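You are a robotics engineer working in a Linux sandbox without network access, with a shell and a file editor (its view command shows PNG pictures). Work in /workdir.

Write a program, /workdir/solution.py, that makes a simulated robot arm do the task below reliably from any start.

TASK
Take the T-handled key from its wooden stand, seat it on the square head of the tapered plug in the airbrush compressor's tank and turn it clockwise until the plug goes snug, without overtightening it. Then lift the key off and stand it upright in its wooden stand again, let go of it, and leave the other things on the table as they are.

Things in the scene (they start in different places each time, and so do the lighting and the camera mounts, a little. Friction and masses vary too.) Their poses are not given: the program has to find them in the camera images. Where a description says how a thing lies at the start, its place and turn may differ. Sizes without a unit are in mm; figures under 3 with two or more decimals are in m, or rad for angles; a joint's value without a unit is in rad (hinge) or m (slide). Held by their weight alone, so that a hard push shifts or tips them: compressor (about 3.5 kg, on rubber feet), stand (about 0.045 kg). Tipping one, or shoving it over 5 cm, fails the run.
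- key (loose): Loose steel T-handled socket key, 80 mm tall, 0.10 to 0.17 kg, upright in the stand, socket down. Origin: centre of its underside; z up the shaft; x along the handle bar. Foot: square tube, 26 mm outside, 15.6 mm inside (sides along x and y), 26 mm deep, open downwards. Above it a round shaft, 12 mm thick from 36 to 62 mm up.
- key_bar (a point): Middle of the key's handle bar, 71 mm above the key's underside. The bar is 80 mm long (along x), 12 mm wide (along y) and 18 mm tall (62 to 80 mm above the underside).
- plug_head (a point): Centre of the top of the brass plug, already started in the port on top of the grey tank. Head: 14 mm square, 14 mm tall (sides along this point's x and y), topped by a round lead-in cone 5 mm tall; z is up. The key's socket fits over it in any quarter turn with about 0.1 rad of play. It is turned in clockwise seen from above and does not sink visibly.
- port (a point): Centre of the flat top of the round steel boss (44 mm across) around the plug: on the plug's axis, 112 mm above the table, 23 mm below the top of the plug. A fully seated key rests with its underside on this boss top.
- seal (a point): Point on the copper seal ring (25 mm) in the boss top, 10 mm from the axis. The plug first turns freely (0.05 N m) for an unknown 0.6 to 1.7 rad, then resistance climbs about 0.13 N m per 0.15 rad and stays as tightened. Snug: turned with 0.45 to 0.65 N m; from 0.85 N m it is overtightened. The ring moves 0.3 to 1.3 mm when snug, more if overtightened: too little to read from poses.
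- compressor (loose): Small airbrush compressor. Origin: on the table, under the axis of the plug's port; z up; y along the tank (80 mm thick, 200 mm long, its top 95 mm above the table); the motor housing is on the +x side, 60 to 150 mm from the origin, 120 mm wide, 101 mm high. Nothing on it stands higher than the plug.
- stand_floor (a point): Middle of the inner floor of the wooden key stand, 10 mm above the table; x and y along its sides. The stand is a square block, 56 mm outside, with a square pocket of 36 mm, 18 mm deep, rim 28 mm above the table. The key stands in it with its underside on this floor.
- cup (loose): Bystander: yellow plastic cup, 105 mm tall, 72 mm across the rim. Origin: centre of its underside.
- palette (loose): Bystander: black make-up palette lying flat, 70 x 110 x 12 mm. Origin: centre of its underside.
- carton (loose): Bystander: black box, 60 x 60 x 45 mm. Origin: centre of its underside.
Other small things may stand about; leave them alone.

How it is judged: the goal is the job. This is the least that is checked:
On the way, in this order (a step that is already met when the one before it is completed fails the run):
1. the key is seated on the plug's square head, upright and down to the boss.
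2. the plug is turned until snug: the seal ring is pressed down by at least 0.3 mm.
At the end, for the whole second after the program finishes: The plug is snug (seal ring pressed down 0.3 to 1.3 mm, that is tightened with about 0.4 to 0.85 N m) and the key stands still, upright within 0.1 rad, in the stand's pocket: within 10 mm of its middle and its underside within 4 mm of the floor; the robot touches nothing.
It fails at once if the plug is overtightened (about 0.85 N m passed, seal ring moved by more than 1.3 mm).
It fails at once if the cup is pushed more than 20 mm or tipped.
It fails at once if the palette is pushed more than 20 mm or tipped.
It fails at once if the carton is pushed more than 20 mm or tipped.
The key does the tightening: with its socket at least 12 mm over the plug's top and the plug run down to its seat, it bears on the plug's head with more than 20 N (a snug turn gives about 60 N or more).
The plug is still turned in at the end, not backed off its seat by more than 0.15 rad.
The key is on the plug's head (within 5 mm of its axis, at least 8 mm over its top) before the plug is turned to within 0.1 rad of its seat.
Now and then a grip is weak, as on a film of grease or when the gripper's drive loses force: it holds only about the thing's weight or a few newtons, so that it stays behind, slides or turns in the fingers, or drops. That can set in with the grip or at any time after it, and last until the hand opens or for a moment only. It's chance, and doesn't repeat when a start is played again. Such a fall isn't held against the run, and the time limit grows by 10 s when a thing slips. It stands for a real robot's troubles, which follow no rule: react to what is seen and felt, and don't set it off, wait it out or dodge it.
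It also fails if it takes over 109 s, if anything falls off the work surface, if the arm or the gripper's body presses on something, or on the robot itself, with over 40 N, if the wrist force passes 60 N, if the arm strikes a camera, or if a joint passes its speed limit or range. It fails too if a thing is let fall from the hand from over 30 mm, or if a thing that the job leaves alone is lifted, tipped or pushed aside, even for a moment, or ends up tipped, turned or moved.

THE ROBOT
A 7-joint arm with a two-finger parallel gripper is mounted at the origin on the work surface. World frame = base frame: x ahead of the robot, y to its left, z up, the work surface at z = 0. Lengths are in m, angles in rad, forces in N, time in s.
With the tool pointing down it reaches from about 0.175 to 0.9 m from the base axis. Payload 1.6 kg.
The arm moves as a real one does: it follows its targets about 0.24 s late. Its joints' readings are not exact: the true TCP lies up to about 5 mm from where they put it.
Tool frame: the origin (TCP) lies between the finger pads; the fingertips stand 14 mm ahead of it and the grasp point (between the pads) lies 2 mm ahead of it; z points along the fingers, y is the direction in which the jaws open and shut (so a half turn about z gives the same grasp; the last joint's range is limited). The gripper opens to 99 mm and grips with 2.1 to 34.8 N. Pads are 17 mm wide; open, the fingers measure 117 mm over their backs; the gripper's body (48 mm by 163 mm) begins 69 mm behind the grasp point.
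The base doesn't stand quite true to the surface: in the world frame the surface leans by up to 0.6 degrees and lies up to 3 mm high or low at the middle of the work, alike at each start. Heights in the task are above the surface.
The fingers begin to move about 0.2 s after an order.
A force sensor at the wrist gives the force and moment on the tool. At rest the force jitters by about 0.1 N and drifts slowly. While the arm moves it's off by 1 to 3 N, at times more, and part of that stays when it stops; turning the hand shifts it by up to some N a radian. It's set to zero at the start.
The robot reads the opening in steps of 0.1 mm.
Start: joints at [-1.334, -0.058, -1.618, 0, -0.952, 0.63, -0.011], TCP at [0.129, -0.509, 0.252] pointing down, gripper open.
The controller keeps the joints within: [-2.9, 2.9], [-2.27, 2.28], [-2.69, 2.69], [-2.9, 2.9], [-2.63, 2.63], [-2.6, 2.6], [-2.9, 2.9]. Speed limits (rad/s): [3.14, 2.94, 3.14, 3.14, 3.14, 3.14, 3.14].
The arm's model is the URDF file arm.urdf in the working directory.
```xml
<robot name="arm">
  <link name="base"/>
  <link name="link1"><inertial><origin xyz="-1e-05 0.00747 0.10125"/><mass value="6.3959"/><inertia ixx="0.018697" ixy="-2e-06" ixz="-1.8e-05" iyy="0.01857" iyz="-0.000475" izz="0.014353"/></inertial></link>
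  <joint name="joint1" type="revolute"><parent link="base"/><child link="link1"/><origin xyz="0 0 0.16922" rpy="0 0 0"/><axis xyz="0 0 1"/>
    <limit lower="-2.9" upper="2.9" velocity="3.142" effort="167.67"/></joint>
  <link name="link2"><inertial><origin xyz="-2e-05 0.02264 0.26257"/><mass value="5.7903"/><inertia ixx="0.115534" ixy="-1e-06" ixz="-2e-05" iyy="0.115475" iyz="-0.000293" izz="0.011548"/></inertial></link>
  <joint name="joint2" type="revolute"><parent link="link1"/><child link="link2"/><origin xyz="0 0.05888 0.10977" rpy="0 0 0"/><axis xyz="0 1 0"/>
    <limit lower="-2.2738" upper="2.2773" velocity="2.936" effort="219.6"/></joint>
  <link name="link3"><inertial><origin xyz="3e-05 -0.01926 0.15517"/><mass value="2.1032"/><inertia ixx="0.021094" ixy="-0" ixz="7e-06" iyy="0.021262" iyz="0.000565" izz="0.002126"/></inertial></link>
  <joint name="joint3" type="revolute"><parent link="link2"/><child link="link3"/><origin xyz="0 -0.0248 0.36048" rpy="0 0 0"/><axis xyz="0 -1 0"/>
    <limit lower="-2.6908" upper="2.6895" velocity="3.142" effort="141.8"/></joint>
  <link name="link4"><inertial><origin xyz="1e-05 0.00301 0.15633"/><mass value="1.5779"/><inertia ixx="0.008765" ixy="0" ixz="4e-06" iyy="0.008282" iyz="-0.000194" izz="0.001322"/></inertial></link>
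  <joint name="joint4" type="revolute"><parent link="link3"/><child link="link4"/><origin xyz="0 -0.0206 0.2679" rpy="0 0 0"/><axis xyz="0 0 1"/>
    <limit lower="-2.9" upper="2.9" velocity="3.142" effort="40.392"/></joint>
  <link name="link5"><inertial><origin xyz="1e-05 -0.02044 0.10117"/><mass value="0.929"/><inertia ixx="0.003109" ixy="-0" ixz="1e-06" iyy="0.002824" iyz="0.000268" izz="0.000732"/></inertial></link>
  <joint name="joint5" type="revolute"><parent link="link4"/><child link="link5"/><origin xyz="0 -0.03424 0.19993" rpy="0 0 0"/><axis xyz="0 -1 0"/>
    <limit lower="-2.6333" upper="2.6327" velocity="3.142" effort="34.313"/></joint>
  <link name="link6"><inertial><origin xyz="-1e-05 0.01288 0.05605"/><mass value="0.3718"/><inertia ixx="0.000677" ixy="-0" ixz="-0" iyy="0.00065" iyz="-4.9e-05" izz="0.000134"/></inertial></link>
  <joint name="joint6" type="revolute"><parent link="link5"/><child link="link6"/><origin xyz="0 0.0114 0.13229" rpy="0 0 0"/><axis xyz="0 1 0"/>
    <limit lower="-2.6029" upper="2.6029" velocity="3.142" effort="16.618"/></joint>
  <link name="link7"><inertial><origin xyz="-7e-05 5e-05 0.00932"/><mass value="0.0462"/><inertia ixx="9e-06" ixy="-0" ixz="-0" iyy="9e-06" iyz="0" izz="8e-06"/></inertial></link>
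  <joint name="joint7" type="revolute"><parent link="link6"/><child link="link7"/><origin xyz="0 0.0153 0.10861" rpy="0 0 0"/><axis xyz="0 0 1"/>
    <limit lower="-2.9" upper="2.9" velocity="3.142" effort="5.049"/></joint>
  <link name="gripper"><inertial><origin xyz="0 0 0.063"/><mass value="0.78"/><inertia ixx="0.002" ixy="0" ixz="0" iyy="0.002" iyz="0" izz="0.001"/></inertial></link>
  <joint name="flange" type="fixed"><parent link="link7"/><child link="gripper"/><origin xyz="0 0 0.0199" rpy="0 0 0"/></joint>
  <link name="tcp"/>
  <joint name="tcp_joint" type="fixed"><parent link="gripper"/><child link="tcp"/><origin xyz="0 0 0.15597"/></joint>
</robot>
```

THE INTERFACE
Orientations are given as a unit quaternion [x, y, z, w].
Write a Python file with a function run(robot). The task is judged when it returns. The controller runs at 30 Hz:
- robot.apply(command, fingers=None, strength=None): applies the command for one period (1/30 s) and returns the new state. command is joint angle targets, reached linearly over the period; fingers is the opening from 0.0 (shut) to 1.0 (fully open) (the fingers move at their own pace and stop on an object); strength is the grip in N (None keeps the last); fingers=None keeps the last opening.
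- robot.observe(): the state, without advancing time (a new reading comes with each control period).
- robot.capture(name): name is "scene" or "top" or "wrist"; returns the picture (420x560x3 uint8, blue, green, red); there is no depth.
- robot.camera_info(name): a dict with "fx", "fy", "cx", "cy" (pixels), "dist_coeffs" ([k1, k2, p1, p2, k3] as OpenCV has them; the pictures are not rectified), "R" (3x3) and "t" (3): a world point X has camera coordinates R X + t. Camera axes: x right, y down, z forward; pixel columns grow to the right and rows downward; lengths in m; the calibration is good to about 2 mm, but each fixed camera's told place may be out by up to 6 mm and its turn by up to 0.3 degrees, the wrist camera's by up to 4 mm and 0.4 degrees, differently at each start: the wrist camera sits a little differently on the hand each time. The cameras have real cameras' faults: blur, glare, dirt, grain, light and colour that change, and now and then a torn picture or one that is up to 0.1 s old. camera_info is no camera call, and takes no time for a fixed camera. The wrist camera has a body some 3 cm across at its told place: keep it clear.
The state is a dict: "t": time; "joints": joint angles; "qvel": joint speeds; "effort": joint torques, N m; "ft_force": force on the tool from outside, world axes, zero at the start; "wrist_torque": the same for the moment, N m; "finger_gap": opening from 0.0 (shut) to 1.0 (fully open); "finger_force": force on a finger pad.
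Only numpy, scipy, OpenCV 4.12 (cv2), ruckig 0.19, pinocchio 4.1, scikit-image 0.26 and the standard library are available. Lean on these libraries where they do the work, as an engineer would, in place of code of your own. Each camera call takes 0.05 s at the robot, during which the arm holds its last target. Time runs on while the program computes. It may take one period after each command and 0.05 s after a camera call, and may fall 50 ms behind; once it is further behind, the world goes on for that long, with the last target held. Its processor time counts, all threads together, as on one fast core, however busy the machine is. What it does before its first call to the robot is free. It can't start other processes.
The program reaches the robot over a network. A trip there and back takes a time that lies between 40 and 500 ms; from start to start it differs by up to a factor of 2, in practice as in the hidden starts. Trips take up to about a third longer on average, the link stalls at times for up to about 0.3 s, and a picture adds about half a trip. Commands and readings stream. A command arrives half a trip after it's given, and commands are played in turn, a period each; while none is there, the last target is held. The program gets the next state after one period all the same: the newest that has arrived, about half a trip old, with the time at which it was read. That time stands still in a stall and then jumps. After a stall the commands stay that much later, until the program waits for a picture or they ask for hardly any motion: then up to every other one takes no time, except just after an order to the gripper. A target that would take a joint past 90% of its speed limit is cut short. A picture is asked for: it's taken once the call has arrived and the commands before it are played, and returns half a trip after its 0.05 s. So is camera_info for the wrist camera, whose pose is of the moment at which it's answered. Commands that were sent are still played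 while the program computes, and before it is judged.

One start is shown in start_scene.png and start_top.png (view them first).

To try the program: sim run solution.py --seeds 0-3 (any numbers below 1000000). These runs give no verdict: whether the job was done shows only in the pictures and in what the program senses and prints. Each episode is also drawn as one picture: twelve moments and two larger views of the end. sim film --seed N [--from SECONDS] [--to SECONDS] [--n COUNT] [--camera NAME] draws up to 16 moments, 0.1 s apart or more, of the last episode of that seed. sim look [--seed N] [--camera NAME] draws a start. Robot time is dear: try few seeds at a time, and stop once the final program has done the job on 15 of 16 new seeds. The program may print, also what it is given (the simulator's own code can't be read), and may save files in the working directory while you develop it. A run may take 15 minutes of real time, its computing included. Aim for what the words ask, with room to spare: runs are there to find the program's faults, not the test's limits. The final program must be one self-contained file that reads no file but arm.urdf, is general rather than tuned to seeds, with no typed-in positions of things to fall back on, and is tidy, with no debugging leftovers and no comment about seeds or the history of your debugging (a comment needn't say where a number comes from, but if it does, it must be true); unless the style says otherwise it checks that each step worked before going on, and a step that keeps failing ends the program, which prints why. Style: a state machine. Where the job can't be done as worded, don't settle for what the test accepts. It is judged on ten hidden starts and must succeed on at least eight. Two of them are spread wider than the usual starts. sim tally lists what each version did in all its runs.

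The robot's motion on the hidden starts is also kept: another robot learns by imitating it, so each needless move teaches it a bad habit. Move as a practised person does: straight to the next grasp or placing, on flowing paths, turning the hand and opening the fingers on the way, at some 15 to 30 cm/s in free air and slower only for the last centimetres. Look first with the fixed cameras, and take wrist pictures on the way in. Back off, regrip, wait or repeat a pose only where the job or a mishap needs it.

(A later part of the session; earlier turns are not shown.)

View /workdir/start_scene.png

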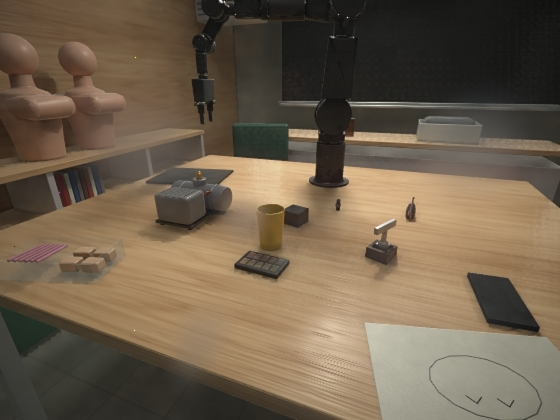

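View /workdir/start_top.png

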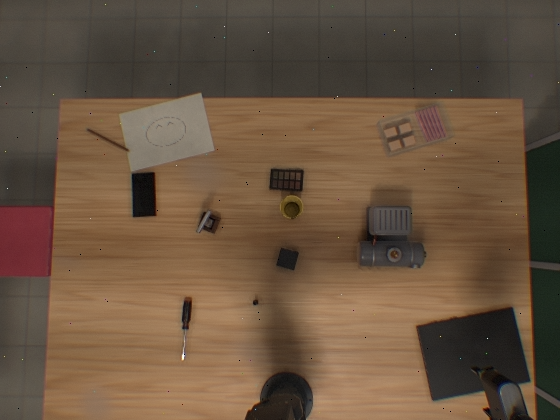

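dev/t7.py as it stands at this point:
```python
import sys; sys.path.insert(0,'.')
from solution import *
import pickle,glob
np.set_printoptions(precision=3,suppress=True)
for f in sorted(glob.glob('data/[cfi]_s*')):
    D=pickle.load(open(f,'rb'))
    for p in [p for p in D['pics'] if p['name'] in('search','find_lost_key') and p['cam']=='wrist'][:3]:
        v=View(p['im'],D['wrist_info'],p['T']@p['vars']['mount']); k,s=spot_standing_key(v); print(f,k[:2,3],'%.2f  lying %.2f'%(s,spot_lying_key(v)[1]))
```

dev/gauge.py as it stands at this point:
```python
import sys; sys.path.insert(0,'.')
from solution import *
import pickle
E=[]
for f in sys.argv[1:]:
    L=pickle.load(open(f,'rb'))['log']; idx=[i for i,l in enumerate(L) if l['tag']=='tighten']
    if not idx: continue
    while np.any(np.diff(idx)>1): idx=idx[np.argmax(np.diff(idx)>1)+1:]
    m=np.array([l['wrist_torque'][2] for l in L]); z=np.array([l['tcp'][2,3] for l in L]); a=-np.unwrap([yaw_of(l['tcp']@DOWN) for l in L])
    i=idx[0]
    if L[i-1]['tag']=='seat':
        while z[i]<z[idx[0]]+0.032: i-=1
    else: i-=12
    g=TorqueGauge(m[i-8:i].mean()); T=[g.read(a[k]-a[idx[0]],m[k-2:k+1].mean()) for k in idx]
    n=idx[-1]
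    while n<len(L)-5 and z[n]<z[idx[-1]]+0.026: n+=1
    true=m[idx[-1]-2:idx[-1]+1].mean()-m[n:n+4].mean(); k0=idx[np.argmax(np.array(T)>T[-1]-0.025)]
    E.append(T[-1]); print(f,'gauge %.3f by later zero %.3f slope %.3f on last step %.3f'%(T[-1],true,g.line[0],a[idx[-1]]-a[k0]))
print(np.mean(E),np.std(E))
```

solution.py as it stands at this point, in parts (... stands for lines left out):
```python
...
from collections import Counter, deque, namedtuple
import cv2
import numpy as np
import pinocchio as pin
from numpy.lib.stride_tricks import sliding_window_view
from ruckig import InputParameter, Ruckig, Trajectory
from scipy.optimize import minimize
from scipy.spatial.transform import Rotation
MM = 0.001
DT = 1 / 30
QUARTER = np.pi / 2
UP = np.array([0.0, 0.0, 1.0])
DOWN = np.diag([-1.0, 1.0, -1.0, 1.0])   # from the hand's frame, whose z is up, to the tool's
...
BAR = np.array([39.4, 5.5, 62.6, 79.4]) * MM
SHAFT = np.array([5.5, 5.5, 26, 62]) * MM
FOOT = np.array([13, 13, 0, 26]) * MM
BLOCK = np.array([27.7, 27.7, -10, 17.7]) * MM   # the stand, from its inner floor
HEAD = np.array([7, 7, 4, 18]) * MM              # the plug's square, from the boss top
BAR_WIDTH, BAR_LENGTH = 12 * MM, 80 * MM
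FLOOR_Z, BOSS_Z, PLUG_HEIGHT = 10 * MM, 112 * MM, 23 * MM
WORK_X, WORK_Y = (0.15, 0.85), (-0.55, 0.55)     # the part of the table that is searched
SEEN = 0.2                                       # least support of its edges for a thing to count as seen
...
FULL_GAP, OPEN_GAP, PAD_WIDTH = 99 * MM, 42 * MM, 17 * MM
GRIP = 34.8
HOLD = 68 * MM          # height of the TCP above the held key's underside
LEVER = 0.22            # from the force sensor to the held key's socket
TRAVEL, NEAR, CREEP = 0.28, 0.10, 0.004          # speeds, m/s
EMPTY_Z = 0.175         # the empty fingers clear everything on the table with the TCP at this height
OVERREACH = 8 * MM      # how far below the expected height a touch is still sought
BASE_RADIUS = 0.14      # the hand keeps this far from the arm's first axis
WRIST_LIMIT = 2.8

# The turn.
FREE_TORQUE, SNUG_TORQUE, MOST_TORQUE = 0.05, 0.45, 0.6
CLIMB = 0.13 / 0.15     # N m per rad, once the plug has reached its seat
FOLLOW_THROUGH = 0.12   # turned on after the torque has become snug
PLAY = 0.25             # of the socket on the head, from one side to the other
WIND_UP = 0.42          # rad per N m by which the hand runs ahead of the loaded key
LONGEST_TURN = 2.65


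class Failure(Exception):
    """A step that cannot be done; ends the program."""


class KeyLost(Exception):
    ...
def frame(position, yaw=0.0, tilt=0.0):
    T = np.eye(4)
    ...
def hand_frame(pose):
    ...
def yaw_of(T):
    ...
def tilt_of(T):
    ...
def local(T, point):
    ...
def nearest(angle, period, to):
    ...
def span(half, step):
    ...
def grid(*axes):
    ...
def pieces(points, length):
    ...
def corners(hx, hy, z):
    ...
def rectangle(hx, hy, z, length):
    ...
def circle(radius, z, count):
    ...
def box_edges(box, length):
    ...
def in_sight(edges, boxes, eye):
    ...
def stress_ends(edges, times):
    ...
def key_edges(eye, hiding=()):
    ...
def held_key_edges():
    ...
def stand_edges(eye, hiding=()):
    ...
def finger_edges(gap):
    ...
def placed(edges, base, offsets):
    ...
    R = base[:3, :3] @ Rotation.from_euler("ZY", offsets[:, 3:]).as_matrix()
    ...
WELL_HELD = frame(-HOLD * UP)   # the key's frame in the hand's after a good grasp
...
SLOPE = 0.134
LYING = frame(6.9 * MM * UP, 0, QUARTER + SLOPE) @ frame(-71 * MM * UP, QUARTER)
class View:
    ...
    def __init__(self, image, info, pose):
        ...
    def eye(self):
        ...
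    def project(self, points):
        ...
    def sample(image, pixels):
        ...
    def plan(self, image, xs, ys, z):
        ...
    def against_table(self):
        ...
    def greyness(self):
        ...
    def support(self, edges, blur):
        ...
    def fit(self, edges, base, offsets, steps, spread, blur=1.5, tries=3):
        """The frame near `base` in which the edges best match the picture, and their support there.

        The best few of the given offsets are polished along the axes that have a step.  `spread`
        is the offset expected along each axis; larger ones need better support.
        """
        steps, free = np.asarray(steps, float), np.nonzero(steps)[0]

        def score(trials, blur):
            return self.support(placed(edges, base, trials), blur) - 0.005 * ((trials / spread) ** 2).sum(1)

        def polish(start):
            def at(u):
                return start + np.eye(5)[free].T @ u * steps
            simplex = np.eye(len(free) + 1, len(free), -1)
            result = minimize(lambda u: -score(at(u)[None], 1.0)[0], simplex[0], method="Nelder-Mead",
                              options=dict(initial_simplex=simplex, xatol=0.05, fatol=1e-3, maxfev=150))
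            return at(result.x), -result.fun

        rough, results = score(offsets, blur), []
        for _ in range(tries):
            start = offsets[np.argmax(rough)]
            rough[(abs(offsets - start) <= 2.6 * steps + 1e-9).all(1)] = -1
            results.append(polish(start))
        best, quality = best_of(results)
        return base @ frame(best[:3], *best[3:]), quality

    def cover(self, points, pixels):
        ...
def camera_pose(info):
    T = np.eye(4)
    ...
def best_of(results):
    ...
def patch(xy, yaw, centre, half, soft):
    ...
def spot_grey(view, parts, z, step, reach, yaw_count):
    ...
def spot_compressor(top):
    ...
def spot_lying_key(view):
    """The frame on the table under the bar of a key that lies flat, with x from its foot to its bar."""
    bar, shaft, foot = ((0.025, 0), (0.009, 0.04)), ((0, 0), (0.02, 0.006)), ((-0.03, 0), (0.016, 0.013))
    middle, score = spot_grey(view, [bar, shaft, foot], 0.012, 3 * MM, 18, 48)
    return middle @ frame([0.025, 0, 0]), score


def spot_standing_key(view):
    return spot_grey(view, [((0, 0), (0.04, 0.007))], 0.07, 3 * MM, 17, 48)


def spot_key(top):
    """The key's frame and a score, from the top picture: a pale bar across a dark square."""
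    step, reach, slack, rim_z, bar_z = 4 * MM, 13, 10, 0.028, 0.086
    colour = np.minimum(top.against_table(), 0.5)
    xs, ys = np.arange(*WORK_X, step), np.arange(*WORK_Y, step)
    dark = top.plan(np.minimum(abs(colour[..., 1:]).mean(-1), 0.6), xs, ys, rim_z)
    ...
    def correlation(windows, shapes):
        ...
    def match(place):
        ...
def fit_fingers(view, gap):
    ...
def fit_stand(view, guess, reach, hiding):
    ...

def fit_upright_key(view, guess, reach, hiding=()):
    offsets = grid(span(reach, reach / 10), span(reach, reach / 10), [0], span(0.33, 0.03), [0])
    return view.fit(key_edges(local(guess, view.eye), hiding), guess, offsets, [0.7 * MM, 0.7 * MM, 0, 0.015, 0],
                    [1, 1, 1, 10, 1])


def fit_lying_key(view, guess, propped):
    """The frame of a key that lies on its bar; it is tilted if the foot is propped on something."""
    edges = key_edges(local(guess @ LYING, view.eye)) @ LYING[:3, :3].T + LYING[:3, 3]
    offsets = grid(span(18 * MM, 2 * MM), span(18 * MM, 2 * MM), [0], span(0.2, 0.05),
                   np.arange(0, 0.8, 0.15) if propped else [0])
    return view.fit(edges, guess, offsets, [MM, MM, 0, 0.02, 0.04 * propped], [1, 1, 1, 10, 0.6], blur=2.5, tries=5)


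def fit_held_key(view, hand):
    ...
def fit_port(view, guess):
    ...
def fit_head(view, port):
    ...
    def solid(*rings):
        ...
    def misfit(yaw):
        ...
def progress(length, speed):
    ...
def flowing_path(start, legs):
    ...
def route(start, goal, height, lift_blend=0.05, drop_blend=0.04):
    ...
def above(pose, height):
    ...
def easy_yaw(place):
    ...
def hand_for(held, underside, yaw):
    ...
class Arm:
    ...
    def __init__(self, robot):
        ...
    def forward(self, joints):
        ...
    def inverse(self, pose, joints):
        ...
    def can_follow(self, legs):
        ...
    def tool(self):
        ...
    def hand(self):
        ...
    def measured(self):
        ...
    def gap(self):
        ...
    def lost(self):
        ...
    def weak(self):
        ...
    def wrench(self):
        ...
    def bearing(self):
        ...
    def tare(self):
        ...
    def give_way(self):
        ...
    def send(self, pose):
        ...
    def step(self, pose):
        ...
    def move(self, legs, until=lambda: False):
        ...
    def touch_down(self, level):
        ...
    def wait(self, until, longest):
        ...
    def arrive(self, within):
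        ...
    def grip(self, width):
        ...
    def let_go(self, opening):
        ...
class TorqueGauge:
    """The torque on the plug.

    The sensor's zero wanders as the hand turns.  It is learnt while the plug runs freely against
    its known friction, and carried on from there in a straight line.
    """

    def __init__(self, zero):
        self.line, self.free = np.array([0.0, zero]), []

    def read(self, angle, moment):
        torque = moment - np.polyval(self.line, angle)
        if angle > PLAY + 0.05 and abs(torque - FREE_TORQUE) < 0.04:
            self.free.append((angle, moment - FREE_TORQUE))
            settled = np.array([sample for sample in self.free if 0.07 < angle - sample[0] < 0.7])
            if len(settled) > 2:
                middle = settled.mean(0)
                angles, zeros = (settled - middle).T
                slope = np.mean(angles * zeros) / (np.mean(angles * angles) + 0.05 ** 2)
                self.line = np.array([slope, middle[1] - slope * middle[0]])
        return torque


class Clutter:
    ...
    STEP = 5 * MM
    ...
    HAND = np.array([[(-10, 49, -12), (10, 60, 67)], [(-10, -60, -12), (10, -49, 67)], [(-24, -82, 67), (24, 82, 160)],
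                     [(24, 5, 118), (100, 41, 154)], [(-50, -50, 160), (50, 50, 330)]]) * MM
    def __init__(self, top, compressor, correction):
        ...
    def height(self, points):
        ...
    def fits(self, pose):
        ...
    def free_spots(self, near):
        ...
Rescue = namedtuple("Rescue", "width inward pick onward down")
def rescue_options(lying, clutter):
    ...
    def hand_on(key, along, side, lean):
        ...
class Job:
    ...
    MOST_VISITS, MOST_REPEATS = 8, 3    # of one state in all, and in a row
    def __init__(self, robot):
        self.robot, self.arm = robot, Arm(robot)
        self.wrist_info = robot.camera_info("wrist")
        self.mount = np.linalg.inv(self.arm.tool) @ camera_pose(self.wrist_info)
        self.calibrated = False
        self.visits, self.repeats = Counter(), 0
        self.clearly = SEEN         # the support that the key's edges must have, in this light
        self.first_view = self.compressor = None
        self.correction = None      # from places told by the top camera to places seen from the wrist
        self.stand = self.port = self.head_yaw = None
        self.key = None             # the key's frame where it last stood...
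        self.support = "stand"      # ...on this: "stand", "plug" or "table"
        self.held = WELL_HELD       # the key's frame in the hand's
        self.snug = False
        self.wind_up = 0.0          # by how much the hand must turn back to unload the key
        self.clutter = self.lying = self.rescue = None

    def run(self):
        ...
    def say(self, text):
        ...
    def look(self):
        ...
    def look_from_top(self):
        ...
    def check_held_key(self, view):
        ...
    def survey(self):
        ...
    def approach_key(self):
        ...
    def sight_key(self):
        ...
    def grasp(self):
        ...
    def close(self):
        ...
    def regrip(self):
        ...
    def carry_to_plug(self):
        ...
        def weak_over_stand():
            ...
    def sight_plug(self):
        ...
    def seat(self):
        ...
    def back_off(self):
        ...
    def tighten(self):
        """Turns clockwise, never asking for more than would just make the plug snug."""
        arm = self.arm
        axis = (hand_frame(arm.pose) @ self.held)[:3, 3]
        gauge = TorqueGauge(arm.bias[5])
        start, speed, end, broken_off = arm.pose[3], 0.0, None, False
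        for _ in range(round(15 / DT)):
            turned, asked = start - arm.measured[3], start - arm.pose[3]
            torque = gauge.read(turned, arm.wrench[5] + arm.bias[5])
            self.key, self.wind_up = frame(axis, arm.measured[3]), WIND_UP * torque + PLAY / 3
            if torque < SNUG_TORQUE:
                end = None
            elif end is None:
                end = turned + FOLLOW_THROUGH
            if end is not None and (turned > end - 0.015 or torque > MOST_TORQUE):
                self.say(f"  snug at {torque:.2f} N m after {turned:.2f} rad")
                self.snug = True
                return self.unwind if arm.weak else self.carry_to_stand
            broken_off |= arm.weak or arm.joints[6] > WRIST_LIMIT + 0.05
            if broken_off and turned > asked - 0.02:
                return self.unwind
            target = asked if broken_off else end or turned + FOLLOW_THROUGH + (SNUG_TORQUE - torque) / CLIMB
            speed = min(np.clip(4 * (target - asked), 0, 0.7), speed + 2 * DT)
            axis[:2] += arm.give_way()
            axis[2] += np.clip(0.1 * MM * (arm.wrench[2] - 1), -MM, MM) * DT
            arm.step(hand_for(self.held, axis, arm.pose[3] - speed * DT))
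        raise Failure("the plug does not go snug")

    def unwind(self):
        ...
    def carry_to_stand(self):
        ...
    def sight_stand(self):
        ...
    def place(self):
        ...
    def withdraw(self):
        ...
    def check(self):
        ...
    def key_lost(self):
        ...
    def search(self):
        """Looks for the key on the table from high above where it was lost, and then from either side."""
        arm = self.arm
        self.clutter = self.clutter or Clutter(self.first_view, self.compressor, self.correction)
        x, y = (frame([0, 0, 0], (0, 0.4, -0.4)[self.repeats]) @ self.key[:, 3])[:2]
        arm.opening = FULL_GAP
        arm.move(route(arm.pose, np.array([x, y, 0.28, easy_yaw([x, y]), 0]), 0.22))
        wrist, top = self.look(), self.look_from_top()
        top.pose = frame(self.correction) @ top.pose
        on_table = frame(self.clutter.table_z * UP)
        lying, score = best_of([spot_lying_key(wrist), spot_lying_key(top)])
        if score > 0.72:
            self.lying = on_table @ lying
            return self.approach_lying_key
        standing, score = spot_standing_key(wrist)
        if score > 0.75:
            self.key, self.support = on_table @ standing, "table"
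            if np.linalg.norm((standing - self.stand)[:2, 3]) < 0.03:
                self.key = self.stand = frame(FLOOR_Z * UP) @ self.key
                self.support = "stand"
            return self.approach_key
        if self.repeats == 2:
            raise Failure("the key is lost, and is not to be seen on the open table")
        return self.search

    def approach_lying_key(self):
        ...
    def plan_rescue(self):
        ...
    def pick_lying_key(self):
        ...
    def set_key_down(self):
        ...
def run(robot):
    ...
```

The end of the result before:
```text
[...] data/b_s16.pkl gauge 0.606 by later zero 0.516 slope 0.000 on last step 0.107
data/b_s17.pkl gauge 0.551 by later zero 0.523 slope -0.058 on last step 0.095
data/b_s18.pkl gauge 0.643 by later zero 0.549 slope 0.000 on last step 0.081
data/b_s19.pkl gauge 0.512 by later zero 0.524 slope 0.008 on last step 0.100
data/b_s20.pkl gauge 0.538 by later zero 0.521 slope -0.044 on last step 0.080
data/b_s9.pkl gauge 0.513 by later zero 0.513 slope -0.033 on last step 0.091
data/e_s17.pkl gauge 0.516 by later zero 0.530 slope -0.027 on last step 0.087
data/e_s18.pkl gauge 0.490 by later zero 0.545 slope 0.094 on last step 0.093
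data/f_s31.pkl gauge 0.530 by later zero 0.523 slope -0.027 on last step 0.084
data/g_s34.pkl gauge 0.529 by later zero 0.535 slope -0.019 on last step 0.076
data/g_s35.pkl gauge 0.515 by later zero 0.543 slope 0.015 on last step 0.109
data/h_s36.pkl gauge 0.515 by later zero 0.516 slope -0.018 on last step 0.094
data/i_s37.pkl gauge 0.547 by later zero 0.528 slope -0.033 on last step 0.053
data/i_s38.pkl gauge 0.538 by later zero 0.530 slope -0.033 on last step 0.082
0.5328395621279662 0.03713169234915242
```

```bash
cd /workdir; python3 - <<'E'
s=open('solution.py').read()
def rep(a,b):
    global s
    assert s.count(a)>=1,a
    s=s.replace(a,b)
rep('''def spot_standing_key(view):
    return spot_grey(view, [((0, 0), (0.04, 0.007))], 0.07, 3 * MM, 17, 48)


''','')
rep('''def fit_lying_key(''','''def fit_landed_key(view, guess):
    """A key that has landed upright somewhere near the guess, turned any way."""
    offsets = grid(span(0.09, 3 * MM), span(0.09, 3 * MM), [0], span(QUARTER, 0.12), [0])
    rough, _ = view.fit(key_edges(local(guess, view.eye)), guess, offsets, [2 * MM, 2 * MM, 0, 0.05, 0],
                        [1, 1, 1, 10, 1], blur=2.5, tries=8)
    return fit_upright_key(view, rough, 8 * MM)


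def fit_lying_key(''')
rep("        rough, results = score(offsets, blur), []\n","        rough, results = np.concatenate([score(offsets[i:i + 1000], blur) for i in range(0, len(offsets), 1000)]), []\n")
rep('''        standing, score = spot_standing_key(wrist)
        if score > 0.75:
            self.key, self.support = on_table @ standing, "table"
''','''        standing, quality = fit_landed_key(wrist, on_table @ frame([*self.key[:2, 3], 0]))
        if quality > self.clearly:
            self.key, self.support = standing, "table"
''')
rep('''    def __init__(self, zero):
        self.line, self.free = np.array([0.0, zero]), []
''','''    def __init__(self, zero, surely_free):
        self.line, self.free = np.array([0.0, zero]), []
        self.surely_free = surely_free      # the angle up to which the plug cannot have reached its seat
''')
rep("if angle > PLAY + 0.05 and abs(torque - FREE_TORQUE) < 0.04:","if angle > PLAY + 0.03 and (angle < self.surely_free or abs(torque - FREE_TORQUE) < 0.04):")
rep("0.05 ** 2)","0.08 ** 2)")
rep("gauge = TorqueGauge(arm.bias[5])","gauge = TorqueGauge(arm.bias[5], SHORTEST_TURN - self.turned)")
rep("""            if broken_off and turned > asked - 0.02:
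""","""            if broken_off and turned > asked - 0.02:
                self.turned += turned
""")
rep("        self.snug = False\n","        self.turned, self.snug = 0.0, False\n")
rep("LONGEST_TURN = 2.65","SHORTEST_TURN = 0.6     # to the seat\nLONGEST_TURN = 2.65     # of the hand, until snug")
rep("0.05, 0.45, 0.6","0.05, 0.46, 0.6")
open('solution.py','w').write(s)
E
sed -i 's/TorqueGauge(m\[i-8:i\].mean())/TorqueGauge(m[i-8:i].mean(),0.6 if "g_s" not in f else 0)/' dev/gauge.py; python3 dev/gauge.py data/[befghi]_s*
cat > dev/t7.py <<'E'
import sys; sys.path.insert(0,'.')
from solution import *
import pickle,glob,time
cv2.setNumThreads(1)
np.set_printoptions(precision=3,suppress=True)
for f in sorted(glob.glob('data/[fi]_s*')):
    D=pickle.load(open(f,'rb'))
    for p in [p for p in D['pics'] if p['name'] in('search','find_lost_key') and p['cam']=='wrist'][:3]:
        t0=time.time(); v=View(p['im'],D['wrist_info'],p['T']@p['vars']['mount']); k,s=fit_landed_key(v,frame([*p['vars']['key'][:2,3],p['vars']['stand'][2,3]-.01])); print(f,p['vars']['key'][:2,3],k[:2,3],'%.2f'%s,time.time()-t0)
E
python3 dev/t7.py
```

```text
data/b_s10.pkl gauge 0.526 by later zero 0.532 slope 0.035 on last step 0.097
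data/b_s11.pkl gauge 0.527 by later zero 0.522 slope -0.002 on last step 0.085
data/b_s14.pkl gauge 0.514 by later zero 0.511 slope -0.015 on last step 0.094
data/b_s15.pkl gauge 0.485 by later zero 0.519 slope 0.017 on last step 0.106
data/b_s16.pkl gauge 0.478 by later zero 0.516 slope 0.036 on last step 0.107
data/b_s17.pkl gauge 0.541 by later zero 0.523 slope -0.047 on last step 0.095
data/b_s18.pkl gauge 0.537 by later zero 0.549 slope 0.046 on last step 0.081
data/b_s19.pkl gauge 0.512 by later zero 0.524 slope 0.007 on last step 0.100
data/b_s20.pkl gauge 0.534 by later zero 0.521 slope -0.040 on last step 0.080
data/b_s9.pkl gauge 0.511 by later zero 0.513 slope -0.032 on last step 0.091
data/e_s17.pkl gauge 0.512 by later zero 0.530 slope -0.023 on last step 0.087
data/e_s18.pkl gauge 0.504 by later zero 0.545 slope 0.080 on last step 0.093
data/f_s31.pkl gauge 0.527 by later zero 0.523 slope -0.024 on last step 0.084
data/g_s34.pkl gauge 0.527 by later zero 0.535 slope -0.017 on last step 0.076
data/g_s35.pkl gauge 0.499 by later zero 0.543 slope 0.035 on last step 0.109
data/h_s36.pkl gauge 0.513 by later zero 0.516 slope -0.017 on last step 0.094
data/i_s37.pkl gauge 0.544 by later zero 0.528 slope -0.029 on last step 0.053
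data/i_s38.pkl gauge 0.535 by later zero 0.530 slope -0.030 on last step 0.082
0.5180887957567231 0.017964002303723747
data/f_s31.pkl [ 0.507 -0.037] [ 0.472 -0.126] 0.29 1.8913540840148926
data/f_s32.pkl [ 0.438 -0.189] [ 0.432 -0.214] 0.36 1.408118724822998
data/f_s32.pkl [ 0.429 -0.294] [ 0.336 -0.205] 0.26 1.833740234375
data/f_s33.pkl [0.502 0.046] [0.498 0.039] 0.49 1.4857509136199951
data/f_s33.pkl [0.502 0.046] [0.405 0.104] 0.44 1.6078388690948486
data/f_s33.pkl [0.502 0.046] [0.506 0.045] 0.41 1.7235183715820312
data/i_s37.pkl [ 0.543 -0.126] [ 0.53 -0.09] 0.49 1.504964828491211
data/i_s37.pkl [ 0.543 -0.126] [ 0.547 -0.042] 0.37 2.0869133472442627
data/i_s37.pkl [ 0.543 -0.126] [ 0.535 -0.091] 0.47 2.088798999786377
data/i_s38.pkl [ 0.464 -0.28 ] [ 0.502 -0.31 ] 0.41 1.5225021839141846
```

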